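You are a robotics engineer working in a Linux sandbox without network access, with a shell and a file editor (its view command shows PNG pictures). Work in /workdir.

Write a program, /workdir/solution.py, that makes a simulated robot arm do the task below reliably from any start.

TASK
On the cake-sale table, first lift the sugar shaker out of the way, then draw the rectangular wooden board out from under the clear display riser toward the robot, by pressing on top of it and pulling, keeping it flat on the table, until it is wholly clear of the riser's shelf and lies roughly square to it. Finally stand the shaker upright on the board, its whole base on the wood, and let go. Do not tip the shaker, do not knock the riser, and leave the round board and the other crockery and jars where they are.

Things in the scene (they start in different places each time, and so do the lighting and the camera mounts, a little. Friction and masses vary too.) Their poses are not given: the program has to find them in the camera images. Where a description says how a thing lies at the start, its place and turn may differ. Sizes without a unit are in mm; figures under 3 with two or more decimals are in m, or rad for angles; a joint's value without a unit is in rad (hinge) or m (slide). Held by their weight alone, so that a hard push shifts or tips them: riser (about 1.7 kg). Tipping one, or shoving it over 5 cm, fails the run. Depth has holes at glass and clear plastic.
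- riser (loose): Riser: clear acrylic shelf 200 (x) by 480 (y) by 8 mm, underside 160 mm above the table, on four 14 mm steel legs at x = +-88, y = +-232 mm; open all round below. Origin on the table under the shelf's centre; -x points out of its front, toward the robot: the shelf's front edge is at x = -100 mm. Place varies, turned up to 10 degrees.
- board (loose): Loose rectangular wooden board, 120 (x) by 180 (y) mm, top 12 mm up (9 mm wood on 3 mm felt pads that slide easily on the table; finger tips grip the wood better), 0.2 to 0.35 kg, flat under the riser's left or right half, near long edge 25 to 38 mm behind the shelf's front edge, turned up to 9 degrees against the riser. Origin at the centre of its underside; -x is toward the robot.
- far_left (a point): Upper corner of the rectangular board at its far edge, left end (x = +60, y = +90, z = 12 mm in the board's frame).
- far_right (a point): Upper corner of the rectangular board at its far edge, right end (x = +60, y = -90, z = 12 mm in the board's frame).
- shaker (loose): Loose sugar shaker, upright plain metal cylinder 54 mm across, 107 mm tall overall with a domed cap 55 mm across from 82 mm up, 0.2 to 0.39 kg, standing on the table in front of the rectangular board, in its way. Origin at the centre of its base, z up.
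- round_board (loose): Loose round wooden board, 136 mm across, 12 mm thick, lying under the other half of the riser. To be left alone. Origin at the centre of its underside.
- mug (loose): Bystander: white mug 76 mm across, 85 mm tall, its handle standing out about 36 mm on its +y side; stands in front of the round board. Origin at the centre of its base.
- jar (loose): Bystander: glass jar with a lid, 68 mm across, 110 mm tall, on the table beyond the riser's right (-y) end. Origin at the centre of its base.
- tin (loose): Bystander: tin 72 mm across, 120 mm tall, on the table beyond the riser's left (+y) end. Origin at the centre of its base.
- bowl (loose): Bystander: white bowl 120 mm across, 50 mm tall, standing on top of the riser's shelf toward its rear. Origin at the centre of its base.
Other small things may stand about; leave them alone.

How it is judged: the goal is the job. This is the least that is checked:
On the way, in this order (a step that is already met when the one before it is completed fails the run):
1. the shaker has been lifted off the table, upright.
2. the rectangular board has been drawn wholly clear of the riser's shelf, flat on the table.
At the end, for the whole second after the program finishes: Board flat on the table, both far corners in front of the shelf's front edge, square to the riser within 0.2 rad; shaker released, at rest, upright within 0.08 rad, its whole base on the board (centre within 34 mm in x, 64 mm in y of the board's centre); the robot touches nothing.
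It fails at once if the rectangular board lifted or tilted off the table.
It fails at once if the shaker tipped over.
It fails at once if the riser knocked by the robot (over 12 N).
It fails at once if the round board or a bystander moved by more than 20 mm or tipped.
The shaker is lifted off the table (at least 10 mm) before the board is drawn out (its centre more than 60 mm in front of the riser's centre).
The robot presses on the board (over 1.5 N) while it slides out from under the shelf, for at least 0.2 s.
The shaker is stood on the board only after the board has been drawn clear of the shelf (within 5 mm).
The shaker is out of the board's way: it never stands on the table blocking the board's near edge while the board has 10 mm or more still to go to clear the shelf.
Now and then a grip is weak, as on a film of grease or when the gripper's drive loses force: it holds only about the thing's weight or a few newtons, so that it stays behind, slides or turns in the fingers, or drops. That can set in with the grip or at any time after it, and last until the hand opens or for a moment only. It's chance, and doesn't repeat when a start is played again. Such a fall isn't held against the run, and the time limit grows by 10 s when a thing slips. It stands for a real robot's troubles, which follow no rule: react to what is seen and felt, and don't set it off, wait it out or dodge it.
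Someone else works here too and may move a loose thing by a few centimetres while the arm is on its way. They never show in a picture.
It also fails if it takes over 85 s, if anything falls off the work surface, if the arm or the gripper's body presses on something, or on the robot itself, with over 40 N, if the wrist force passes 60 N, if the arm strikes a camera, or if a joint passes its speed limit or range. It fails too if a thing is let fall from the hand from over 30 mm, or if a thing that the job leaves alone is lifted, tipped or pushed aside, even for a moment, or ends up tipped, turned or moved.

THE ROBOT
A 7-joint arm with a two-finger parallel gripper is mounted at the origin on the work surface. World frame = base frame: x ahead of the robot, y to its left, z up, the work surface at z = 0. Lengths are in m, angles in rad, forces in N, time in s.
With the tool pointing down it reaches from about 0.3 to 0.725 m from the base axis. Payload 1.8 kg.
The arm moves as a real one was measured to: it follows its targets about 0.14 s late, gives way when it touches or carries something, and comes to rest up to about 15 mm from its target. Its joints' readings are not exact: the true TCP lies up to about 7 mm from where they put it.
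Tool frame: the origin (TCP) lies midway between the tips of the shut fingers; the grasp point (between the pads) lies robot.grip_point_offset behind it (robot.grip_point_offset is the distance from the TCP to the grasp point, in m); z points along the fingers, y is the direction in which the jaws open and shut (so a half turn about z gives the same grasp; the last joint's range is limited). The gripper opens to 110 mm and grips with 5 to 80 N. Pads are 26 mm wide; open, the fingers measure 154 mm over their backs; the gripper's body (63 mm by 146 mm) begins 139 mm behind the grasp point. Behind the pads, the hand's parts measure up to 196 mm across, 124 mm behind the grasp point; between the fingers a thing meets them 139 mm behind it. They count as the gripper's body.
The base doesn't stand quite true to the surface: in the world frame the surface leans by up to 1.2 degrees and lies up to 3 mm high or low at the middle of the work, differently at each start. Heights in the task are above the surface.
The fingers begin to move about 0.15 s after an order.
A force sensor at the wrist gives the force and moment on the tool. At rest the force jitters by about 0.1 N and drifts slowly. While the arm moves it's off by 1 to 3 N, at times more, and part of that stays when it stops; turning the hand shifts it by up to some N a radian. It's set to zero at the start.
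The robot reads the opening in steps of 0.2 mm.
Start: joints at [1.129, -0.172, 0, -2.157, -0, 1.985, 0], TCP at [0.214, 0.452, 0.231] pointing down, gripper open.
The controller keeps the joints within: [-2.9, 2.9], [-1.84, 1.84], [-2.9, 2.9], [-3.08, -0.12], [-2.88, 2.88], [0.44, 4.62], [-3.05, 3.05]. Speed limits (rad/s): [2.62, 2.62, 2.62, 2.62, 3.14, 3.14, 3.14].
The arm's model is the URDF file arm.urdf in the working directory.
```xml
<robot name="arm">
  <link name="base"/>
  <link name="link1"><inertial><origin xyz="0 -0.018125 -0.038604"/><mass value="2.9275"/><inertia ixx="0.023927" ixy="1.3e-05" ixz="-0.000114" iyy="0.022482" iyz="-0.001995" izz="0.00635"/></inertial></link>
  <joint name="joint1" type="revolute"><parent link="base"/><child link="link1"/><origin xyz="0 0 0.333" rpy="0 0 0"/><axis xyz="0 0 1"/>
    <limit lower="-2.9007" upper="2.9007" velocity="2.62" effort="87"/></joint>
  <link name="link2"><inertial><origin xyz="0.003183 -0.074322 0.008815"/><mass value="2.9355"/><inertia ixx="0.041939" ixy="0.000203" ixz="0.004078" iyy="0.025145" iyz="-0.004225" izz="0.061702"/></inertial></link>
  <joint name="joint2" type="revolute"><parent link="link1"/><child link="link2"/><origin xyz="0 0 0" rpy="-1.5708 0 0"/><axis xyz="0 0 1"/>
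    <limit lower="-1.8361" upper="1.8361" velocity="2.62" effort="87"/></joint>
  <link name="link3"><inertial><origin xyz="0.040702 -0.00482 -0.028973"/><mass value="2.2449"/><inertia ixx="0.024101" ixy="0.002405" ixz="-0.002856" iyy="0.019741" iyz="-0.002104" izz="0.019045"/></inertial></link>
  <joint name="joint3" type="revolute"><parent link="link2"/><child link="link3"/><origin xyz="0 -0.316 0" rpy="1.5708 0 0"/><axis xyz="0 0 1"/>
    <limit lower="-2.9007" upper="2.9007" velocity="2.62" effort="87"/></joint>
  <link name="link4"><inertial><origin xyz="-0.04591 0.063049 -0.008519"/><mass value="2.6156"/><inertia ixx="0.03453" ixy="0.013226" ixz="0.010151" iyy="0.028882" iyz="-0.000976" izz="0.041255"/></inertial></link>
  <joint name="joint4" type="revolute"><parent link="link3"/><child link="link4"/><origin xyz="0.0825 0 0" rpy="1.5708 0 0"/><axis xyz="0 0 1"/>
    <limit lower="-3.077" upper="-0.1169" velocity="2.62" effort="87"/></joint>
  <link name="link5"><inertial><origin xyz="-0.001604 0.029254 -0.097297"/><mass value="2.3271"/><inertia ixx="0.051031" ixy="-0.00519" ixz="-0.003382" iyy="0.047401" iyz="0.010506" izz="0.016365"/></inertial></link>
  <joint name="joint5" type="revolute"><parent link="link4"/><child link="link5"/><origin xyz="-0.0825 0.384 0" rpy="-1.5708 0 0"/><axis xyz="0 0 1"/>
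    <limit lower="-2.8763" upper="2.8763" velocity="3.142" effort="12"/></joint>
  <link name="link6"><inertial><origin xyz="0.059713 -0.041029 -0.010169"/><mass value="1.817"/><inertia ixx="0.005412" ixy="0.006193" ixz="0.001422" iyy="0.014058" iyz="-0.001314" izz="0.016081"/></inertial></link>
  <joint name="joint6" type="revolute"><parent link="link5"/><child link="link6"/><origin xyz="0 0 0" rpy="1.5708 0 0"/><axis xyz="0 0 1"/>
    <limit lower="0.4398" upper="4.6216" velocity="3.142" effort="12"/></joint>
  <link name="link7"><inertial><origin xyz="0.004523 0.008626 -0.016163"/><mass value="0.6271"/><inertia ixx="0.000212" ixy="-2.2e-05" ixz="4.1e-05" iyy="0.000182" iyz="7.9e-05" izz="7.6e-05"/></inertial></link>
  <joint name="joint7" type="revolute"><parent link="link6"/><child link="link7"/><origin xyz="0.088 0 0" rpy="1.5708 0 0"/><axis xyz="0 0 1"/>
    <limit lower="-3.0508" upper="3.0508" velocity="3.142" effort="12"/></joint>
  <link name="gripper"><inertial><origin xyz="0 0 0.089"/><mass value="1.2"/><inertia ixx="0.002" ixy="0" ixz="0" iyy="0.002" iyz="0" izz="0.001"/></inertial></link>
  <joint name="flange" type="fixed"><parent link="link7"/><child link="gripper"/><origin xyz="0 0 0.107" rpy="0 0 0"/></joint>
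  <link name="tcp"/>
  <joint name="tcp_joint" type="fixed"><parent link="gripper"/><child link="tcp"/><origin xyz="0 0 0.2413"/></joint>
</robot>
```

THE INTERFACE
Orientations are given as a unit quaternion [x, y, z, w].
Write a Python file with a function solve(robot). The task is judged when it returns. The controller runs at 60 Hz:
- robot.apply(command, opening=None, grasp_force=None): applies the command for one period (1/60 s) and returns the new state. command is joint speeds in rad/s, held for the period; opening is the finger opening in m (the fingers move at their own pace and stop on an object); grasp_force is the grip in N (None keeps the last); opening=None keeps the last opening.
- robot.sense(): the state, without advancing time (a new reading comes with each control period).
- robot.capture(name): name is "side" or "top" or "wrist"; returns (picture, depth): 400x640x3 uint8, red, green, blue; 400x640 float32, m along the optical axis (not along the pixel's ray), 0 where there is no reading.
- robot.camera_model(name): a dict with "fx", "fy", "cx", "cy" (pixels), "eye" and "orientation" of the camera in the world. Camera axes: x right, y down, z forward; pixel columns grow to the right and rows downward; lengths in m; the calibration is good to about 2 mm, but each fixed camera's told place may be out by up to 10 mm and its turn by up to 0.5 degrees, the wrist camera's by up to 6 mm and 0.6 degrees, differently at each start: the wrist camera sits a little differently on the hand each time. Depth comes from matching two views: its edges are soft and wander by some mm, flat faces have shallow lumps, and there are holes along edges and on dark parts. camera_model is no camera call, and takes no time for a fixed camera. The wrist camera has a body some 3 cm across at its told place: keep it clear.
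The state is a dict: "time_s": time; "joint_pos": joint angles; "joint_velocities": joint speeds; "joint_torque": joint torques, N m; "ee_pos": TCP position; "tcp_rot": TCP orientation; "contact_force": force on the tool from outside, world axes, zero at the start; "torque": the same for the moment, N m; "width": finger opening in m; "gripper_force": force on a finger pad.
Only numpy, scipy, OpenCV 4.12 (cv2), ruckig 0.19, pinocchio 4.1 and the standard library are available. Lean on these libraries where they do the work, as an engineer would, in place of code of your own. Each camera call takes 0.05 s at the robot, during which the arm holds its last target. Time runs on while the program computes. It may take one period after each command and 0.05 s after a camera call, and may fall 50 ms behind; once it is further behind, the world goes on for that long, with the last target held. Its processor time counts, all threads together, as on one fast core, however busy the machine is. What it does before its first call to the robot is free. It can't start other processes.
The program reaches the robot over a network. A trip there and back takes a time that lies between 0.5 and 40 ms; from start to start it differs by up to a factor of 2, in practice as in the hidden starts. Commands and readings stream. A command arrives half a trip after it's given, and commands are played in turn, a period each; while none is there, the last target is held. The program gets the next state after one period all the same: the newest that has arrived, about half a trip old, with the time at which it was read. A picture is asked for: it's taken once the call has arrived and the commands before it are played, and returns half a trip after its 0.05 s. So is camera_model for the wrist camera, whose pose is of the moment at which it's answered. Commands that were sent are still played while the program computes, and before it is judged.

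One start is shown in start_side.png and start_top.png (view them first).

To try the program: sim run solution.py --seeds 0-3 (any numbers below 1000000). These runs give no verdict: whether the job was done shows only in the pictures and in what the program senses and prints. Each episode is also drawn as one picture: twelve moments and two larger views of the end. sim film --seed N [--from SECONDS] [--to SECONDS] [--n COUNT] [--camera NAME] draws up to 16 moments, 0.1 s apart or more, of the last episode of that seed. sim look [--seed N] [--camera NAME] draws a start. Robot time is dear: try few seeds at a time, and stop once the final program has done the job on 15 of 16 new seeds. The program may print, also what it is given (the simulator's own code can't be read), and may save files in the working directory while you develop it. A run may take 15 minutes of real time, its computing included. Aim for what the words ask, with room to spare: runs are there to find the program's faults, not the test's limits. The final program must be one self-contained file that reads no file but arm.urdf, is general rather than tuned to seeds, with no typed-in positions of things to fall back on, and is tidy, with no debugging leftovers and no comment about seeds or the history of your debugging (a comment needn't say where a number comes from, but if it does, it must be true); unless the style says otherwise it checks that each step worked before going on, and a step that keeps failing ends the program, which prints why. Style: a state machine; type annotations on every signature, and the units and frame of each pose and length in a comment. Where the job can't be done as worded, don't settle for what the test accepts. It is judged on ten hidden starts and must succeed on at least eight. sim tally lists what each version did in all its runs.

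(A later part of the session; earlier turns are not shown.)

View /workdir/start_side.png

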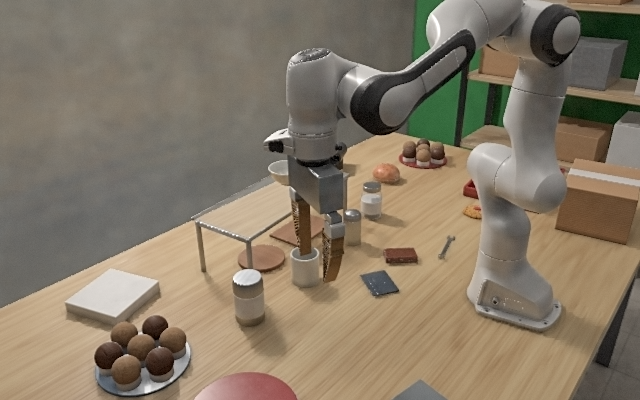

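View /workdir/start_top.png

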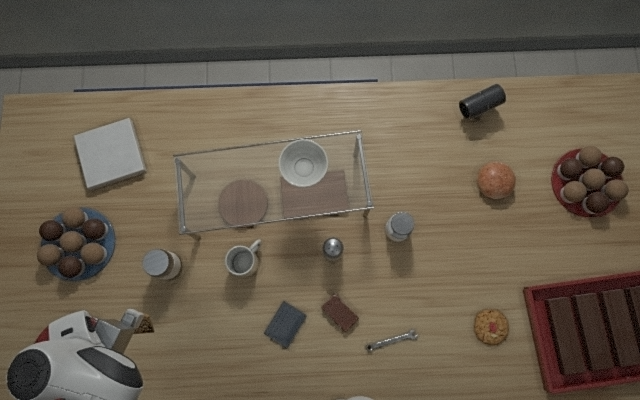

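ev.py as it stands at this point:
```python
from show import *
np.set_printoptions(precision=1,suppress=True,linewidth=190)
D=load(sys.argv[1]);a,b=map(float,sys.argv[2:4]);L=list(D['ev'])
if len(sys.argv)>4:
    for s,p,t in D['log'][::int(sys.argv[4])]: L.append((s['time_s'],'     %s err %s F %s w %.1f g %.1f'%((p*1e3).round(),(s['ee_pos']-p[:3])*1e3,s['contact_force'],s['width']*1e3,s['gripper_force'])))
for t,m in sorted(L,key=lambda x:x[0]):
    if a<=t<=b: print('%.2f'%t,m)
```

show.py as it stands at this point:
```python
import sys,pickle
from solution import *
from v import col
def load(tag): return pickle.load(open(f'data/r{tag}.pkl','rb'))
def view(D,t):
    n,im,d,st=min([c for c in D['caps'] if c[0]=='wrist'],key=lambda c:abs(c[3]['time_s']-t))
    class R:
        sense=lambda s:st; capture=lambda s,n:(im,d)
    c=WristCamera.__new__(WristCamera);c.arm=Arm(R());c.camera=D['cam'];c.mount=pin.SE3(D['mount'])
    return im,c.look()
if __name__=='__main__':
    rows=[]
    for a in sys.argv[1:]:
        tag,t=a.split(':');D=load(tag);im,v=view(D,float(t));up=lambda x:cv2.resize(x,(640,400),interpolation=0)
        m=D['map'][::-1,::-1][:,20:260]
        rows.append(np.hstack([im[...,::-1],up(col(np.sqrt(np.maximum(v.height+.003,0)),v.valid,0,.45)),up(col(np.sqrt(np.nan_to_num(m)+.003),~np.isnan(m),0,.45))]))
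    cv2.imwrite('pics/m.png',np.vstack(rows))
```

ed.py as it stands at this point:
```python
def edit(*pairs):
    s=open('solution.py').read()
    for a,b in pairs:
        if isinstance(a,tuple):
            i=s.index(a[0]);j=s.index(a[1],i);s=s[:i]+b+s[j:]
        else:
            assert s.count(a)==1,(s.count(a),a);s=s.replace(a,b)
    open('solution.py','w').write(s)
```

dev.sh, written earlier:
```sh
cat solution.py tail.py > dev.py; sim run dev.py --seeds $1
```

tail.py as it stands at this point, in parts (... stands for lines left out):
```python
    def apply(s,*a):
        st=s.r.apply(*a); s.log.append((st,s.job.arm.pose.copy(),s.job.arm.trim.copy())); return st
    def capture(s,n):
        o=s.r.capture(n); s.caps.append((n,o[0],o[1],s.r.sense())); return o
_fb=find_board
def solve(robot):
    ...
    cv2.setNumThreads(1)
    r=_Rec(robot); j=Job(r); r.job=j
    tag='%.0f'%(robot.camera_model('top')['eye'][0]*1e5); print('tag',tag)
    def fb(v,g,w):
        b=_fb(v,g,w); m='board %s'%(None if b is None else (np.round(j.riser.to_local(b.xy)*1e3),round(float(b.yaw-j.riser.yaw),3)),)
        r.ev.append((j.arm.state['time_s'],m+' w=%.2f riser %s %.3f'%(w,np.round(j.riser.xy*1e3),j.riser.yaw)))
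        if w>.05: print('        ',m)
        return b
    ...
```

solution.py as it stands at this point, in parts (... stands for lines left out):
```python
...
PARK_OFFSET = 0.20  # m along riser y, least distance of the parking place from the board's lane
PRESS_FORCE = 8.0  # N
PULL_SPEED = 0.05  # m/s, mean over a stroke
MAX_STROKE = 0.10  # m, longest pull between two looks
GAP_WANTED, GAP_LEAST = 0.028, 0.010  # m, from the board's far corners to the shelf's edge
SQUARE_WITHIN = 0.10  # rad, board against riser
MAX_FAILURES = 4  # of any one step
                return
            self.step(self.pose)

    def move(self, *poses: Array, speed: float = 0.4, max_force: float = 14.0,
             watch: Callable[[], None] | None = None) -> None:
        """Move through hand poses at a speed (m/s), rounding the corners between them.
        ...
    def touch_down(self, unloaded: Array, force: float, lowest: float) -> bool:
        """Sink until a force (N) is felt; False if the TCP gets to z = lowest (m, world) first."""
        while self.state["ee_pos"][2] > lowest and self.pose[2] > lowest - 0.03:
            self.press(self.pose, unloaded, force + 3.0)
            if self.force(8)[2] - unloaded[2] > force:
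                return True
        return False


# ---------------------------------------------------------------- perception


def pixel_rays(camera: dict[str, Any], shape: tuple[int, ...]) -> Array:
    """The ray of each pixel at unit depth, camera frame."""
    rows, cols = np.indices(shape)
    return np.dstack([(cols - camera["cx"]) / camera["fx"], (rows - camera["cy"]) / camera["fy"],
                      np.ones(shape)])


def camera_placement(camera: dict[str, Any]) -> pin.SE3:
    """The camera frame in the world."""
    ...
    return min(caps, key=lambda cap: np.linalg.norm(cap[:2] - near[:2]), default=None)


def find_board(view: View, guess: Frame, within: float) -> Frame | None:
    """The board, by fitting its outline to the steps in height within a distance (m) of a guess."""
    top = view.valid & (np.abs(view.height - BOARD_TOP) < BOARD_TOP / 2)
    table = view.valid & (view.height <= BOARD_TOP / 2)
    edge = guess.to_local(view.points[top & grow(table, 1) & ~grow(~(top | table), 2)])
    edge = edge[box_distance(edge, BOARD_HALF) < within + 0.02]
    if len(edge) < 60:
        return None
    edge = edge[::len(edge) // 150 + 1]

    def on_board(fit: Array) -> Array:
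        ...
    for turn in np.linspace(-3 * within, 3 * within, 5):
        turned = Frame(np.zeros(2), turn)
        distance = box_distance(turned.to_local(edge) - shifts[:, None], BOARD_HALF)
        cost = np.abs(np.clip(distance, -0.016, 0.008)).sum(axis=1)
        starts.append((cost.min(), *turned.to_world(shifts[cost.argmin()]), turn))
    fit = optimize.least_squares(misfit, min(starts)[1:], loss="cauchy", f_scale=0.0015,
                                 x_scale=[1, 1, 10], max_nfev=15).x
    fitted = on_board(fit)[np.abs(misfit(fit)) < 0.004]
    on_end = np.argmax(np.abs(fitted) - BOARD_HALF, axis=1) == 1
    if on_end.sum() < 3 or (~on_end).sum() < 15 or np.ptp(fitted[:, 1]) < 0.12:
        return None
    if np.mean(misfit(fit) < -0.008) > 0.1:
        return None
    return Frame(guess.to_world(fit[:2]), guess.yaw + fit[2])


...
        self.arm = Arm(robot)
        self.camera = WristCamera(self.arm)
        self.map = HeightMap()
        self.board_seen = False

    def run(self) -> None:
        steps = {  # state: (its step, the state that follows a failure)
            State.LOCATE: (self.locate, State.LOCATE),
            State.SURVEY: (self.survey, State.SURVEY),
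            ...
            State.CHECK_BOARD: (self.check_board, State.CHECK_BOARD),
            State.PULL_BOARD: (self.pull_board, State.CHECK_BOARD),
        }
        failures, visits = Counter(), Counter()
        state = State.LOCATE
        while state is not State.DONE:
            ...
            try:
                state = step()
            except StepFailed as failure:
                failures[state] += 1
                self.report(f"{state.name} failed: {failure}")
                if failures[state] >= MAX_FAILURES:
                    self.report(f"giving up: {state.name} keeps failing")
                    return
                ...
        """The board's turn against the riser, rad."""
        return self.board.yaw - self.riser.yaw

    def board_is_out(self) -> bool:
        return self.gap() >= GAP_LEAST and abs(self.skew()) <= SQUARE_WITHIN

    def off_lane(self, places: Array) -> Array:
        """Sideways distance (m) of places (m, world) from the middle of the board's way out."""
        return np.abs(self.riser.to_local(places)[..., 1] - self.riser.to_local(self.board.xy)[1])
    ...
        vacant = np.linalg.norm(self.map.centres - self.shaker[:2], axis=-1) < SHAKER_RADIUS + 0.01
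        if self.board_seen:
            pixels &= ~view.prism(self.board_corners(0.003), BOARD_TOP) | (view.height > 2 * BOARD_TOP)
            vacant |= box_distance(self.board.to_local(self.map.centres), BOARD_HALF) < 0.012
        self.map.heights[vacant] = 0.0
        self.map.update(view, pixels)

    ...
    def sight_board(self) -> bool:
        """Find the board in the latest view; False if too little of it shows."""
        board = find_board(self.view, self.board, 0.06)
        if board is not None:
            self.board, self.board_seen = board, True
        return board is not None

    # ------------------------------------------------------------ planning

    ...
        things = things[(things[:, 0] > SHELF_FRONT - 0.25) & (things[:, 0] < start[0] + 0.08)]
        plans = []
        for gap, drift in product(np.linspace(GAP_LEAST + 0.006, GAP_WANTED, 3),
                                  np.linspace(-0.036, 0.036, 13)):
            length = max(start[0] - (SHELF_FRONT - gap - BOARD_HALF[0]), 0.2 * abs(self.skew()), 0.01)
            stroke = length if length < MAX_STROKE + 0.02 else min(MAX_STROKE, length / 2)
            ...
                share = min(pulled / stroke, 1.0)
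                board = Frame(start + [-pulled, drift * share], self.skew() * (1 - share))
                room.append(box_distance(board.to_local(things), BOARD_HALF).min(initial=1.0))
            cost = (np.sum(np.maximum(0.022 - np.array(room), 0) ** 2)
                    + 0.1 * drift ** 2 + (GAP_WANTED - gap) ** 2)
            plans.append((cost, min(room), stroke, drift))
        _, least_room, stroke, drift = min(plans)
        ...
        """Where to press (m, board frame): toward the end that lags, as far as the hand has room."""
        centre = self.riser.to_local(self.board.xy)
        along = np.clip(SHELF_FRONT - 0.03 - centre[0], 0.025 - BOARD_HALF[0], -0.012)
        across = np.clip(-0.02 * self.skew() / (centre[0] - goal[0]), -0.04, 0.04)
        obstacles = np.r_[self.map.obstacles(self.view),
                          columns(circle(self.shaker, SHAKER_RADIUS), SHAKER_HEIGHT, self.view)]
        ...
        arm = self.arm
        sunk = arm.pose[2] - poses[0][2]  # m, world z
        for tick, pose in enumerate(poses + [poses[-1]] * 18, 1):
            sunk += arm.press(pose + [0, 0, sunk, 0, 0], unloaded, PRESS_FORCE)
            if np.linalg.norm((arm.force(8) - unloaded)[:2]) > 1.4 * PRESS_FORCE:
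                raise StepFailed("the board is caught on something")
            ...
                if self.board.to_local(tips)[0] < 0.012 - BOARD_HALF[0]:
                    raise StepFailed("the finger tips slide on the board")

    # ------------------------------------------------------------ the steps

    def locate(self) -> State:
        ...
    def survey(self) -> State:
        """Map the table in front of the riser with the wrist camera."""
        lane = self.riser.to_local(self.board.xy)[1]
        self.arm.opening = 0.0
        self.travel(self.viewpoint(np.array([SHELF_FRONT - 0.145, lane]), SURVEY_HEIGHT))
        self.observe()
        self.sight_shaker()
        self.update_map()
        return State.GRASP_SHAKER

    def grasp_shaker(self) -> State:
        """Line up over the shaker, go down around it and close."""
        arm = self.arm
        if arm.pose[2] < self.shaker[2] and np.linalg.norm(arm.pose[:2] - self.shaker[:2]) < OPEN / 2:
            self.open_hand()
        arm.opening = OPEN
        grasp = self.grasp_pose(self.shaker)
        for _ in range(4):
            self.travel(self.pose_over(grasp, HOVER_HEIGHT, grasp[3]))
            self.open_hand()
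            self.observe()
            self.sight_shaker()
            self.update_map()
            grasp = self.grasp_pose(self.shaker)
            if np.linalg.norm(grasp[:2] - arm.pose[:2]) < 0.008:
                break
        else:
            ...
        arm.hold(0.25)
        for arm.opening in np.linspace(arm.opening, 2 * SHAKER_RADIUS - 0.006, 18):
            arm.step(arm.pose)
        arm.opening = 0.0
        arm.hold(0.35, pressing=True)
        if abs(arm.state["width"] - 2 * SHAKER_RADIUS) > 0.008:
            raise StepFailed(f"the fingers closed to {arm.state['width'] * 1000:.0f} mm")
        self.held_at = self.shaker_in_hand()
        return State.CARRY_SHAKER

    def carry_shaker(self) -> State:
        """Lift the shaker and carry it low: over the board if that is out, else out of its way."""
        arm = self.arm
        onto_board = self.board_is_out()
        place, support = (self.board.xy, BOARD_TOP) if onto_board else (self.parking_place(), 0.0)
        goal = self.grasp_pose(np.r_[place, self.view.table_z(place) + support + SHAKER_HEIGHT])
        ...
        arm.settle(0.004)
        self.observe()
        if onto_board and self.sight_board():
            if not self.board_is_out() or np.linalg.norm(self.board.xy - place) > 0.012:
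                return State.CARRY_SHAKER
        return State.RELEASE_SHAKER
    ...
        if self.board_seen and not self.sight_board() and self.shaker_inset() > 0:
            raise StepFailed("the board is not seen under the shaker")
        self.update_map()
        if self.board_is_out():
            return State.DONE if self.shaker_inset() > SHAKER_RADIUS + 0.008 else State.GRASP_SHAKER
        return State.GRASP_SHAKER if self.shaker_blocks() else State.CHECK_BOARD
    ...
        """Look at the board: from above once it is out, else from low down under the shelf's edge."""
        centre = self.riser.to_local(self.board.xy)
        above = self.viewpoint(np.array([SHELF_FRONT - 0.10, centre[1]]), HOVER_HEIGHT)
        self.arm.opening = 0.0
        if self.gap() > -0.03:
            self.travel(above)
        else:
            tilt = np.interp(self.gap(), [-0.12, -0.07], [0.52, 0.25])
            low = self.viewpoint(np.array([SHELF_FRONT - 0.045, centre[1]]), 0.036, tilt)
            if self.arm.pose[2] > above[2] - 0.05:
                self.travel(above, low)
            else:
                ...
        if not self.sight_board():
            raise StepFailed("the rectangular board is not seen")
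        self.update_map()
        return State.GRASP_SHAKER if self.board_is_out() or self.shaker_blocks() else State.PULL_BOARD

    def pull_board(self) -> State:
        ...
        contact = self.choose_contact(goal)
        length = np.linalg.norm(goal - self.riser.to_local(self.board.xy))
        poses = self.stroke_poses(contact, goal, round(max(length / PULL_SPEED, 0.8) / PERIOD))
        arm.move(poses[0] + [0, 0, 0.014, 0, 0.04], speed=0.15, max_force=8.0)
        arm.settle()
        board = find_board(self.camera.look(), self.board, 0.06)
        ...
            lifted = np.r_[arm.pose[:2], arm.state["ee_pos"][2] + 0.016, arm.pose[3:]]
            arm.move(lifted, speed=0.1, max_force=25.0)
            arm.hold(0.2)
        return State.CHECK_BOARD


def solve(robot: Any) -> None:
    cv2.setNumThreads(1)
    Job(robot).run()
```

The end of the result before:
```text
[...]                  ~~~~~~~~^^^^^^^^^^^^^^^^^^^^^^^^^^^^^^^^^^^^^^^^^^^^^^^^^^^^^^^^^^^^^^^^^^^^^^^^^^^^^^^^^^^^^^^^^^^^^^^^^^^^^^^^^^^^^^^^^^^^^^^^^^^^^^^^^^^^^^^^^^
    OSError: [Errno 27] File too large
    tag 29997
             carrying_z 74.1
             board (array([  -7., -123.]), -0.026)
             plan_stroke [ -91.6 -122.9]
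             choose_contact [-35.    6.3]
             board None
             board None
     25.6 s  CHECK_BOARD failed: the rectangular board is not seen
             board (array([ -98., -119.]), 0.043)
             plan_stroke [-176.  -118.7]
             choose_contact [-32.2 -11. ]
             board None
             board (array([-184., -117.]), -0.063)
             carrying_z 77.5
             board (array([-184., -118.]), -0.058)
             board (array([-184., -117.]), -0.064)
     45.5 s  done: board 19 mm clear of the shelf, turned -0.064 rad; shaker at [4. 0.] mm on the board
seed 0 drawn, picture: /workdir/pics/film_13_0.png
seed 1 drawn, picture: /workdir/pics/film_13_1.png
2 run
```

```bash
cd /workdir; ls -la data; rm data/r*.pkl; python3 - <<'E'
s=open('tail.py').read()
s=s.replace("s.caps.append((n,o[0],o[1],s.r.sense()))","s.caps.append((n,cv2.imencode('.jpg',o[0],[1,70])[1],(cv2.medianBlur(o[1],3)[::2,::2]*1e4).astype(np.uint16),s.r.sense()))")
open('tail.py','w').write(s)
s=open('show.py').read()
s=s.replace("    class R:","    im=cv2.imdecode(im,1);d=cv2.resize(d.astype('f')/1e4,(640,400),interpolation=0)\n    class R:")
open('show.py','w').write(s)
E
sh dev.sh 0; python3 ev.py 29958 0 30 | grep -v in_hand;  python3 ev.py 29958 20 27 10; python3 show.py 29958:20 29958:22 29958:24.5 29958:27.3
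```

View /workdir/pics/m.png

View /workdir/pics/film_13_1.png

```text
total 194800
drwxr-xr-x 2 agent agent     4096 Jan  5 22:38 .
drwxr-xr-x 4 agent agent     4096 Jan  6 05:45 ..
-rw-r--r-- 1 agent agent  7872011 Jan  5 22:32 m.pkl
-rw-r--r-- 1 agent agent 67108864 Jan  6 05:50 r29958.pkl
-rw-r--r-- 1 agent agent 67108864 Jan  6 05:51 r29997.pkl
-rw-r--r-- 1 agent agent  7169944 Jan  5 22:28 s0.pkl
-rw-r--r-- 1 agent agent  7169944 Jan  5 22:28 s1.pkl
-rw-r--r-- 1 agent agent  7169944 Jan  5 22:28 s2.pkl
-rw-r--r-- 1 agent agent  7169944 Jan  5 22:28 s3.pkl
-rw-r--r-- 1 agent agent  7169944 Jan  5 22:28 s4.pkl
-rw-r--r-- 1 agent agent  7169944 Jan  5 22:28 s5.pkl
-rw-r--r-- 1 agent agent  7169944 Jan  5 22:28 s6.pkl
-rw-r--r-- 1 agent agent  7169944 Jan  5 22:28 s7.pkl
seed 0: ran (29.87 s, 0.11 s of it while the program computed)
  peaks (forces smoothed over 0.04 s; joint_speed as a share of its limit): {'wrist_N': 13.33, 'joint_speed': 0.51}
  printed:
    tag 29958
             carrying_z 71.4
             board (array([ -4., -95.]), 0.069)
             plan_stroke [-96.2 -94.9]
             choose_contact [-35. -15.]
             board None
             board None
     27.4 s  CHECK_BOARD failed: the rectangular board is not seen
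             board None
     27.8 s  CHECK_BOARD failed: the rectangular board is not seen
             board None
     28.2 s  CHECK_BOARD failed: the rectangular board is not seen
             board None
     28.5 s  CHECK_BOARD failed: the rectangular board is not seen
     28.5 s  giving up: CHECK_BOARD keeps failing
seed 0 drawn, picture: /workdir/pics/film_14_0.png
1 run
0.00 LOCATE
0.10 SURVEY
2.60 GRASP_SHAKER
2.60 grasp_pose [ 477.9    8.6   48.8 -174.4    0. ]
4.47 grasp_pose [ 475.2    5.9   47.4 -173.     0. ]
7.72 CARRY_SHAKER
7.72 parking_place [ 345. -195.]
7.72 grasp_pose [ 345.  -195.    41.5 -173.     0. ]
7.72 carrying_z 71.4
11.03 RELEASE_SHAKER
14.32 CHECK_SHAKER
15.48 CHECK_BOARD
17.80 board (array([ -4., -95.]), 0.069) w=0.06 riser [698.  61.] -0.169
17.80 PULL_BOARD
17.80 plan_stroke [-96.2 -94.9]
17.80 choose_contact [-35. -15.]
19.97 board None w=0.06 riser [698.  61.] -0.169
23.32 board None w=0.02 riser [698.  61.] -0.169
23.62 board None w=0.02 riser [698.  61.] -0.169
23.92 board None w=0.02 riser [698.  61.] -0.169
24.22 board None w=0.02 riser [698.  61.] -0.169
24.52 board None w=0.02 riser [698.  61.] -0.169
24.82 board None w=0.02 riser [698.  61.] -0.169
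25.12 board None w=0.02 riser [698.  61.] -0.169
25.43 board None w=0.02 riser [698.  61.] -0.169
26.44 CHECK_BOARD
27.36 board None w=0.06 riser [697.  61.] -0.169
27.36 CHECK_BOARD failed: the rectangular board is not seen
27.36 CHECK_BOARD
27.77 board None w=0.06 riser [698.  60.] -0.175
27.77 CHECK_BOARD failed: the rectangular board is not seen
27.77 CHECK_BOARD
28.18 board None w=0.06 riser [698.  61.] -0.174
28.18 CHECK_BOARD failed: the rectangular board is not seen
28.18 CHECK_BOARD
28.51 board None w=0.06 riser [698.  61.] -0.173
28.51 CHECK_BOARD failed: the rectangular board is not seen
28.51 giving up: CHECK_BOARD keeps failing
20.00      [ 650.  -45.   43. -169.  859.] err [ 4.7 -1.   1.9] F [ 0.7 -0.8  1. ] w 0.4 g 0.0
20.17      [ 650.  -45.   40. -169.  859.] err [ 4.3 -0.9  5. ] F [ 0.7 -1.2  1.2] w 0.4 g 0.0
20.33      [ 650.  -45.   36. -169.  859.] err [ 2.1 -0.8  6.5] F [ 0.9 -1.2  0.9] w 0.4 g 0.0
20.50      [ 650.  -45.   33. -169.  859.] err [-0.4 -0.6  7.8] F [ 0.7 -1.2  0.7] w 0.4 g 0.0
20.67      [ 650.  -45.   30. -169.  859.] err [-1.7 -0.5 10.2] F [ 1.1 -0.9  0.6] w 0.4 g 0.0
20.83      [ 650.  -45.   26. -169.  859.] err [-2.1 -0.5 13.1] F [ 0.7 -1.1  1.7] w 0.4 g 0.0
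21.00      [ 650.  -45.   23. -169.  859.] err [-3.1 -0.4 13.9] F [ 0.2 -1.3  1.3] w 0.4 g 0.0
21.17      [ 650.  -45.   20. -169.  859.] err [-4.8 -0.3 13.3] F [ 1.1 -1.   1.4] w 0.4 g 0.0
21.33      [ 650.  -45.   16. -169.  859.] err [-6.1 -0.2 12.9] F [ 0.9 -0.7  1.2] w 0.4 g 0.0
21.50      [ 650.  -45.   13. -169.  859.] err [-4.7 -0.4 13.3] F [ 0.3 -0.8  0.7] w 0.4 g 0.1
21.67      [ 650.  -45.   10. -169.  859.] err [-1.4 -0.6 15.5] F [-0.4 -0.4  2.3] w 0.4 g 0.9
21.83      [ 650.  -45.    7. -169.  859.] err [ 0.8 -0.7 17.8] F [-0.7 -0.5  4.4] w 0.4 g 1.6
22.00      [ 650.  -45.    5. -169.  859.] err [ 1.8 -0.7 19.6] F [-1.6 -0.8  5.1] w 0.4 g 1.9
22.17      [ 650.  -45.    3. -169.  859.] err [ 1.9 -0.6 21.4] F [-1.5 -1.   5.2] w 0.4 g 2.0
22.33      [ 650.  -45.    2. -169.  859.] err [ 1.9 -0.6 23.1] F [-1.2 -0.9  5.6] w 0.4 g 2.2
22.50      [ 650.  -45.   -0. -169.  859.] err [ 1.9 -0.6 24.5] F [-1.2 -1.1  5.8] w 0.4 g 2.4
22.67      [ 650.  -45.   -2. -169.  859.] err [ 1.8 -0.6 25.9] F [-1.4 -1.4  6.2] w 0.4 g 2.5
22.83      [ 650.  -45.   -3. -169.  859.] err [ 1.8 -0.6 27.3] F [-0.9 -1.1  6.5] w 0.4 g 2.6
23.00      [ 650.  -45.   -4. -169.  859.] err [ 1.8 -0.6 28.5] F [-1.1 -1.4  6.7] w 0.4 g 2.8
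23.17      [ 649.  -44.   -4. -170.  814.] err [ 4.5 -0.8 27.5] F [-3.7 -0.7 11.3] w 0.4 g 5.2
23.32 board None w=0.02 riser [698.  61.] -0.169
23.38      [ 644.  -43.   -4. -174.  792.] err [10.1 -1.6 27.4] F [ 1.1 -1.8  7.5] w 0.4 g 3.2
23.55      [ 636.  -42.   -5. -180.  754.] err [16.7 -2.7 28.2] F [ 3.4 -1.7  7.3] w 0.4 g 3.2
23.62 board None w=0.02 riser [698.  61.] -0.169
23.77      [ 626.  -40.   -6. -188.  700.] err [23.4 -3.3 28.5] F [ 3.8 -1.   9.9] w 0.4 g 4.3
23.92 board None w=0.02 riser [698.  61.] -0.169
23.98      [ 614.  -38.   -6. -197.  632.] err [22.8 -2.4 28.1] F [ 5.  -2.2 11.2] w 0.4 g 4.9
24.15      [ 601.  -35.   -6. -207.  554.] err [21.2 -2.2 26.8] F [ 4.4 -1.  13.5] w 0.4 g 6.2
24.22 board None w=0.02 riser [698.  61.] -0.169
24.37      [ 589.  -33.   -5. -217.  473.] err [13.7 -1.8 25.3] F [ 3.9 -1.3 13.4] w 0.4 g 6.2
24.52 board None w=0.02 riser [698.  61.] -0.169
24.59      [ 578.  -31.   -5. -225.  398.] err [ 2.4 -1.6 23.6] F [ 5.  -1.1 13.2] w 0.4 g 5.4
24.76      [ 570.  -29.   -4. -232.  338.] err [-2.6 -1.9 22.1] F [ 3.5 -1.7 11. ] w 0.4 g 5.7
24.82 board None w=0.02 riser [698.  61.] -0.169
24.98      [ 564.  -28.   -4. -236.  298.] err [-7.3 -1.8 21.4] F [ 4.4 -2.  10.6] w 0.4 g 5.2
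25.12 board None w=0.02 riser [698.  61.] -0.169
25.19      [ 562.  -28.   -3. -238.  282.] err [-7.6 -1.8 21.1] F [ 4.4 -2.   8.7] w 0.4 g 4.3
25.36      [ 562.  -28.   -3. -238.  282.] err [-8.2 -1.7 21.1] F [ 3.8 -1.8  8. ] w 0.4 g 3.9
25.43 board None w=0.02 riser [698.  61.] -0.169
25.57      [ 562.  -28.   -4. -238.  282.] err [-8.2 -1.5 21.7] F [ 3.5 -2.2  7.3] w 0.4 g 3.4
25.74      [ 562.  -28.    1. -238.  282.] err [-7.7 -1.5 16. ] F [-0.3 -2.2 13.5] w 0.4 g 6.3
25.91      [ 562.  -28.   16. -238.  282.] err [-7.5 -1.5  1.2] F [-0.8 -2.4 11.7] w 0.4 g 5.5
26.07      [ 562.  -28.   30. -238.  282.] err [ -7.5  -1.3 -12. ] F [ 1.  -2.8  5.8] w 0.4 g 2.5
26.24      [ 562.  -28.   34. -238.  282.] err [ -7.5  -0.6 -15. ] F [ 0.6 -2.4  2.2] w 0.4 g 0.9
26.41      [ 562.  -28.   34. -238.  282.] err [ -7.    1.5 -14.7] F [ 0.8 -2.1  1. ] w 0.4 g 0.5
26.44 CHECK_BOARD
26.57      [ 559.  -25.   35. -228.  278.] err [ -2.4   0.3 -15.1] F [ 0.9 -1.6  0.1] w 0.4 g 0.0
26.74      [ 543.  -12.   42. -182.  256.] err [ 12.6  -8.3 -19.2] F [ 0.5 -2.5 -0.6] w 0.4 g 0.0
26.91      [ 539.   -9.   44. -169.  250.] err [ 12.    0.2 -11.1] F [ 0.9  0.6 -0.4] w 0.4 g 0.0
```

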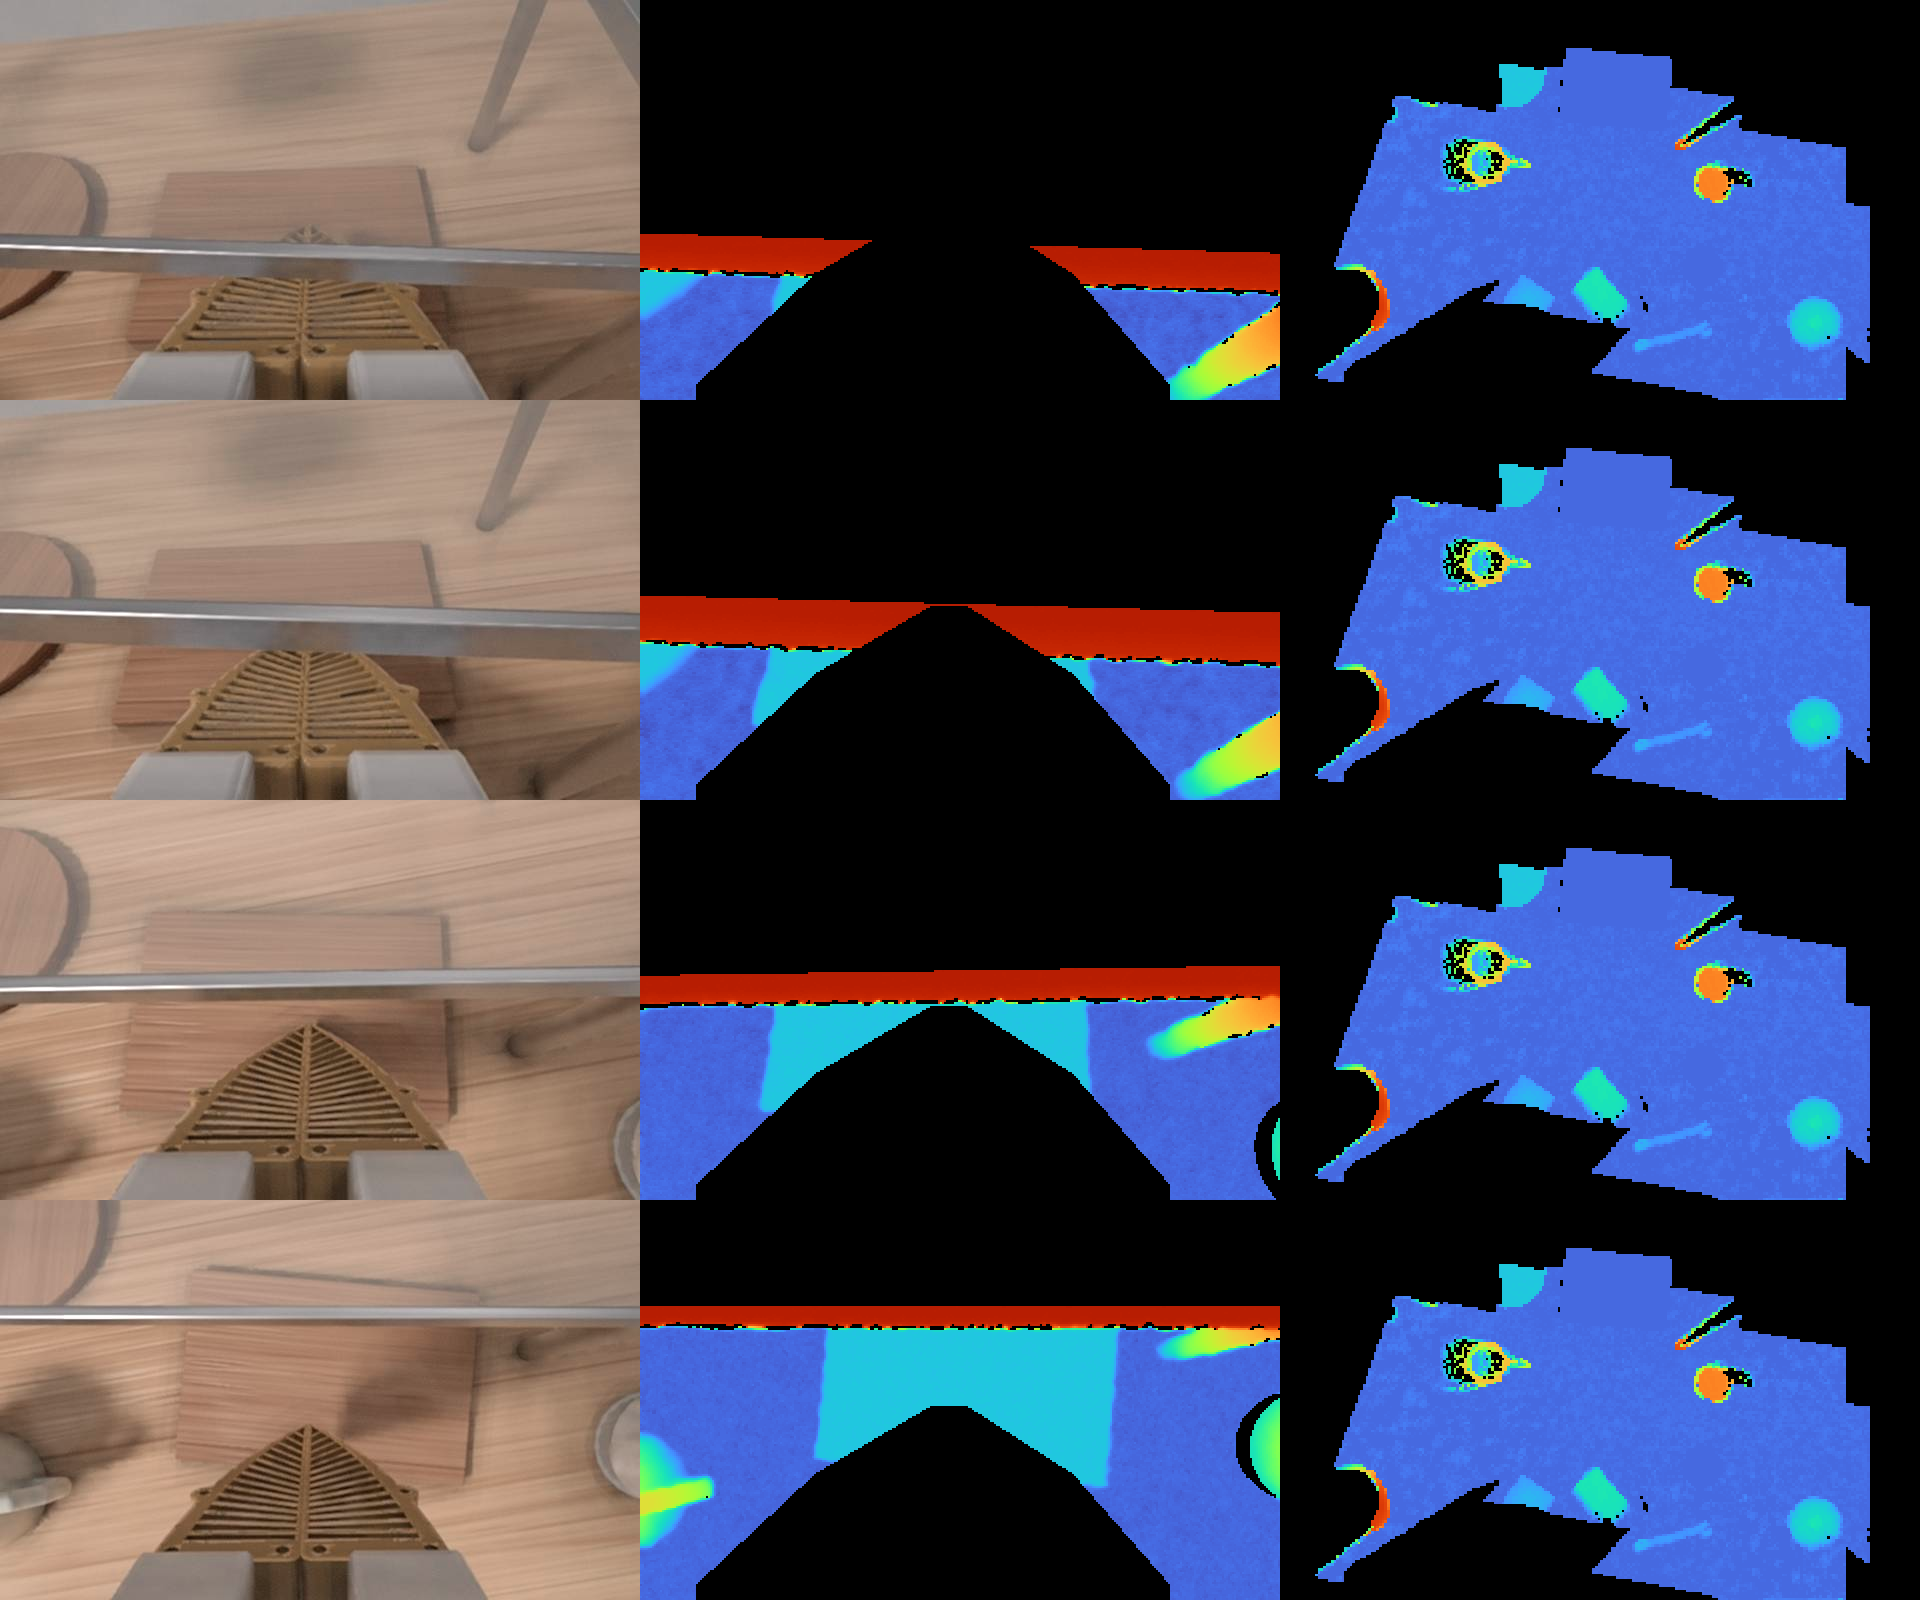

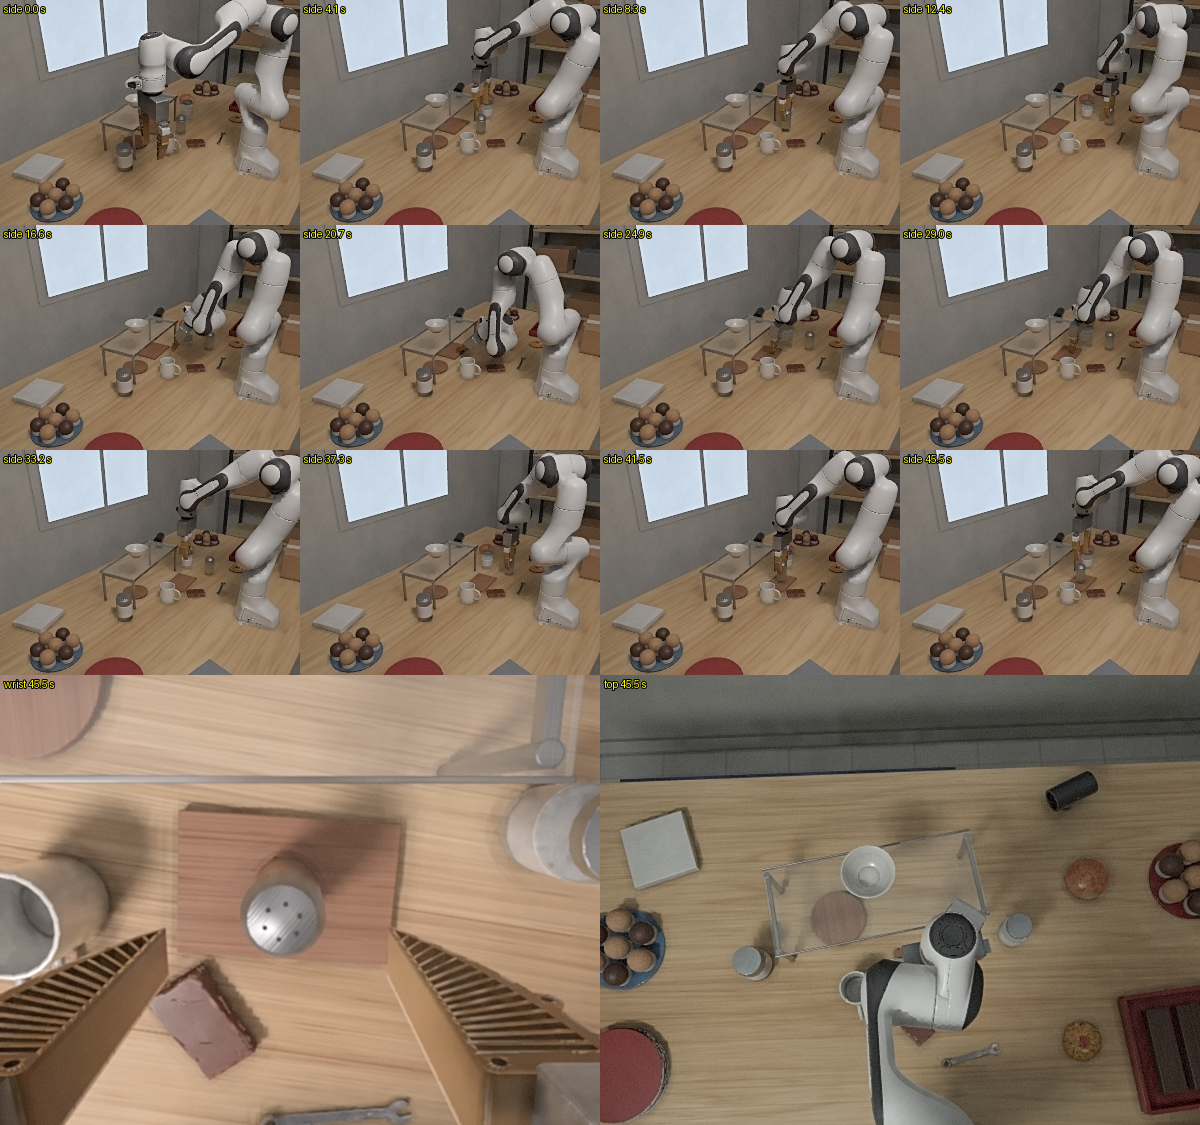

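```bash
cd /workdir; python3 - <<'E'
from ed import edit
edit(
('''def find_board(view: View, guess: Frame, within: float) -> Frame | None:
    """The board, by fitting its outline to the steps in height within a distance (m) of a guess."""''',
'''def find_board(view: View, guess: Frame, within: float, ends_suffice: bool = False) -> Frame | None:
    """The board, by fitting its outline to the steps in height within a distance (m) of a guess.

    With ends_suffice, a view that hides both long edges keeps the guess along the board's x.
    """'''),
("    if len(edge) < 60:","    if len(edge) < 30:"),
("edge[::len(edge) // 150 + 1]","edge[::len(edge) // 200 + 1]"),
("0.008)).sum(axis=1)","0.008)).sum(axis=1) + np.linalg.norm(shifts, axis=1)"),
(("    fitted = on_board(fit)","    return Frame(guess.to_world"),'''    fitted = on_board(fit)[np.abs(misfit(fit)) < 0.003]
    on_ends, on_long_edges = np.sum(np.abs(fitted) < BOARD_HALF - 0.005, axis=0)
    if len(fitted) < 25 or on_ends < 4 or np.mean(misfit(fit) < -0.008) > 0.1:
        return None
    if not ends_suffice and (on_long_edges < 12 or np.ptp(fitted[:, 1]) < 0.12):
        return None
    if on_long_edges < 5:
        fit[0] = 0.0
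'''),
("0.028, 0.010  #","0.028, 0.009  #"),
('''        return False


# ---------------------------------------------------------------- perception''','''        return False

    def lift_off(self) -> None:
        """Rise until the finger tips are measured to be off the surface that they pressed on."""
        free = self.state["ee_pos"][2] + 0.006  # m, world z
        for _ in range(60):
            if self.state["ee_pos"][2] > free:
                break
            self.step(self.pose + [0, 0, 0.07 * PERIOD, 0, 0], pressing=True)
        self.hold(0.15, pressing=True)


# ---------------------------------------------------------------- perception'''),
("unloaded, force + 3.0)","unloaded, force + 5.0)"),
(("    def board_is_out","    def off_lane"),""),
("        self.board_seen = False\n","        self.board_seen = False\n        self.board_out = False  # seen clear of the shelf and square to it\n        self.failures = Counter()\n"),
("failures, visits = Counter(), Counter()","visits = Counter()"),
("                failures[state] += 1","                self.failures[state] += 1"),
("if failures[state] >=","if self.failures[state] >="),
('''        if board is not None:
            self.board, self.board_seen = board, True
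        return board is not None
''','''        if board is None:
            return False
        self.board, self.board_seen = board, True
        slack = 0.004 if self.board_out else 0.0  # m; keeps measuring noise from undoing the verdict
        self.board_out = (self.gap() >= GAP_LEAST - slack
                          and abs(self.skew()) <= SQUARE_WITHIN + slack / BOARD_HALF[1])
        return True
'''),
("onto_board = self.board_is_out()","onto_board = self.board_out"),
("if not self.board_is_out() or","if not self.board_out or"),
("        if self.board_is_out():","        if self.board_out:"),
("if self.board_is_out() or","if self.board_out or"),
("            vacant |= box_distance(self.board.to_local(self.map.centres), BOARD_HALF) < 0.012\n",
"            vacant |= box_distance(self.board.to_local(self.map.centres), BOARD_HALF) < 0.007\n"),
("np.linspace(-0.036, 0.036, 13)","np.linspace(-0.042, 0.042, 15)"),
('''(np.sum(np.maximum(0.022 - np.array(room), 0) ** 2)
                    + 0.1 * drift ** 2 + (GAP_WANTED - gap) ** 2)''','''(np.sum(np.maximum(0.025 - np.array(room), 0) ** 2)
                    + 0.02 * drift ** 2 + 0.5 * (GAP_WANTED - gap) ** 2)'''),
("-0.02 * self.skew()","-TURNING_AREA * self.skew()"),
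("MAX_STROKE =","TURNING_AREA = 0.009  # m^2: the board turns by (offset of the press) * (length of the pull) / this\nMAX_STROKE ="),
(("    def drag(","    # ------------------------------------------------------------ the steps"),'''    def watch_board(self, expected: Frame) -> None:
        """Fail if what shows of the board beside the fingers is not where they should have it."""
        self.board = find_board(self.camera.look(), expected, 0.0375, ends_suffice=True) or expected
        if np.linalg.norm(self.board.xy - expected.xy) > 0.013:
            raise StepFailed("the board does not keep its place under the finger tips")

    def drag(self, poses: list[Array], contact: Array, goal: Array, unloaded: Array) -> None:
        """Follow hand poses, pressing a point (m, board frame), to a goal (m, riser frame)."""
        arm, start_yaw = self.arm, self.board.yaw
        sunk = arm.pose[2] - poses[0][2]  # m, world z
        to_go = deque(maxlen=7)  # m along riser x, over the last few periods
        for tick, pose in enumerate(poses + [poses[-1]] * 45):
            tips = arm.tool().act(np.array([-FINGER_HALF_WIDTH, 0.0, 0.0]))
            yaw = start_yaw + pose[3] - poses[0][3]
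            self.board = Frame(Frame(tips[:2], yaw).to_world(-contact), yaw)
            to_go.append(self.riser.to_local(self.board.xy)[0] - goal[0])
            if to_go[-1] < to_go[0] - to_go[-1] + 0.0005:  # the arm coasts the rest
                return
            if tick % 15 == 0:
                self.watch_board(self.board)
            sunk += arm.press(pose + [0, 0, sunk, 0, 0], unloaded, PRESS_FORCE)
            if np.linalg.norm((arm.force(8) - unloaded)[:2]) > 1.4 * PRESS_FORCE:
                raise StepFailed("the board is caught on something")

'''),
('''            self.sight_shaker()
            self.update_map()
            grasp''','''            self.sight_shaker()
            if self.board_seen:
                self.sight_board()
            self.update_map()
            grasp'''),
(("        self.arm.opening = 0.0\n        if self.gap()","            if self.arm.pose[2] > above"),'''        self.arm.opening = 0.05  # m; the board's near edge shows between the fingers
        if (self.gap() > -0.03) != (self.failures[State.CHECK_BOARD] == 2):  # third try: other view
            self.travel(above)
        else:
            tilt = np.interp(self.gap(), [-0.12, -0.07], [0.52, 0.15])
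            in_front = min(SHELF_FRONT - 0.045, centre[0] - BOARD_HALF[0])
            low = self.viewpoint(np.array([in_front, centre[1]]), 0.038, tilt)
'''),
('''        self.observe()
        if not self.sight_board():''','''        self.arm.await_jaws()
        self.observe()
        if not self.sight_board():'''),
("    def move(self,",'''    def await_jaws(self) -> None:
        """Wait, for a second at most, until the empty jaws are at their opening."""
        for _ in range(60):
            if abs(self.state["width"] - self.opening) < 0.002:
                return
            self.step(self.pose)

    def move(self,'''),
("            self.open_hand()\n            self.observe()","            arm.await_jaws()\n            self.observe()"),
(("        arm.move(poses[0] + [0, 0, 0.014","        return State.CHECK_BOARD\n\n\ndef solve"),'''        arm.opening = 0.0
        arm.move(poses[0] + [0, 0, 0.017, 0, 0.05 * poses[0][4]], speed=0.15, max_force=8.0)
        arm.settle(0.003)
        arm.await_jaws()
        unloaded = arm.force(12)
        try:
            if not arm.touch_down(unloaded, 3.0, poses[0][2] - 0.009):
                raise StepFailed("the finger tips did not meet the board")
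            self.drag(poses, contact, goal, unloaded)
        finally:
            arm.lift_off()
'''),
("            sunk += arm.press(pose + [0, 0, sunk, 0, 0],","            lean = max(arm.pose[4] - pose[4] - 0.012, 0.0)  # rad; the approach's extra tilt runs out\n            sunk += arm.press(pose + [0, 0, sunk, 0, lean],"),
)
s=open('tail.py').read()
s=s.replace("def fb(v,g,w):","def fb(v,g,w,**k):").replace("_fb(v,g,w)","_fb(v,g,w,**k)").replace("m+' w=%.2f","m+('' if b is None else ' d%s'%np.round(g.to_local(b.xy)*1e3))+' w=%.2f")
open('tail.py','w').write(s)
E
sh dev.sh 0-3
```

```text
seed 0: ran (45.9 s, 0.19 s of it while the program computed)
  peaks (forces smoothed over 0.04 s; joint_speed as a share of its limit): {'wrist_N': 11.4, 'joint_speed': 0.51}
  printed:
    tag 29958
             carrying_z 71.4
             board (array([ -4., -95.]), 0.069)
             plan_stroke [-96.1 -94.8]
             choose_contact [-35.   -6.8]
             board (array([-103.,  -99.]), 0.021)
             plan_stroke [-188.   -99.1]
             choose_contact [-27.   -2.2]
             board (array([-192.,  -98.]), -0.022)
             board (array([-191., -102.]), -0.047)
             carrying_z 81.7
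             board (array([-192., -100.]), -0.027)
             board (array([-193.,  -99.]), -0.023)
     44.5 s  done: board 31 mm clear of the shelf, turned -0.023 rad; shaker at [ 3. -2.] mm on the board
seed 1: ran (48.73 s, 0.28 s of it while the program computed)
  peaks (forces smoothed over 0.04 s; joint_speed as a share of its limit): {'wrist_N': 11.86, 'joint_speed': 0.54}
  printed:
    tag 29997
             carrying_z 74.1
             board (array([  -7., -122.]), -0.027)
             plan_stroke [ -91.1 -122.4]
             choose_contact [-35.    2.9]
             board (array([ -97., -116.]), 0.01)
             plan_stroke [-175.  -116.2]
             choose_contact [-33.2  -1.2]
     28.3 s  PULL_BOARD failed: the board does not keep its place under the finger tips
             board (array([-133., -119.]), 0.016)
             plan_stroke [-175.  -119.3]
             choose_contact [-12.   -3.4]
             board (array([-175., -119.]), 0.002)
             board (array([-175., -122.]), 0.004)
             carrying_z 78.1
             board (array([-176., -120.]), 0.002)
             board (array([-176., -119.]), 0.004)
     47.3 s  done: board 16 mm clear of the shelf, turned 0.004 rad; shaker at [ 3. -2.] mm on the board
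seed 2: ran (44.82 s, 0.18 s of it while the program computed)
  peaks (forces smoothed over 0.04 s; joint_speed as a share of its limit): {'wrist_N': 11.58, 'joint_speed': 0.53}
  printed:
    tag 28660
             carrying_z 66.8
             board (array([  -7., -100.]), -0.131)
             plan_stroke [ -97.4 -100.3]
             choose_contact [-35.   13.1]
             board (array([-105., -101.]), 0.05)
             plan_stroke [-188.  -100.5]
             choose_contact [-24.5  -5.4]
             board (array([-192., -100.]), -0.002)
             board (array([-190., -104.]), -0.02)
             carrying_z 74.5
             board (array([-192., -101.]), -0.005)
             board (array([-192., -100.]), -0.015)
     43.4 s  done: board 31 mm clear of the shelf, turned -0.015 rad; shaker at [ 6. -4.] mm on the board
seed 3: ran (46.65 s, 0.24 s of it while the program computed)
  peaks (forces smoothed over 0.04 s; joint_speed as a share of its limit): {'wrist_N': 11.84, 'joint_speed': 0.53}
  printed:
    tag 27611
             carrying_z 64.3
             board (array([  1., -99.]), -0.104)
             plan_stroke [-93.4 -99.1]
             choose_contact [-35.    9.9]
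             board (array([-102.,  -93.]), 0.028)
             plan_stroke [-188.   -93.2]
             choose_contact [-28.1  -2.9]
             board (array([-185.,  -92.]), 0.007)
             board (array([-185.,  -94.]), -0.002)
             carrying_z 72.1
             board (array([-185.,  -93.]), 0.011)
             board (array([-186.,  -91.]), 0.013)
     45.2 s  done: board 25 mm clear of the shelf, turned 0.013 rad; shaker at [-0. -1.] mm on the board
seed 0 drawn, picture: /workdir/pics/film_18_0.png
seed 1 drawn, picture: /workdir/pics/film_18_1.png
seed 2 drawn, picture: /workdir/pics/film_18_2.png
seed 3 drawn, picture: /workdir/pics/film_18_3.png
4 run
```

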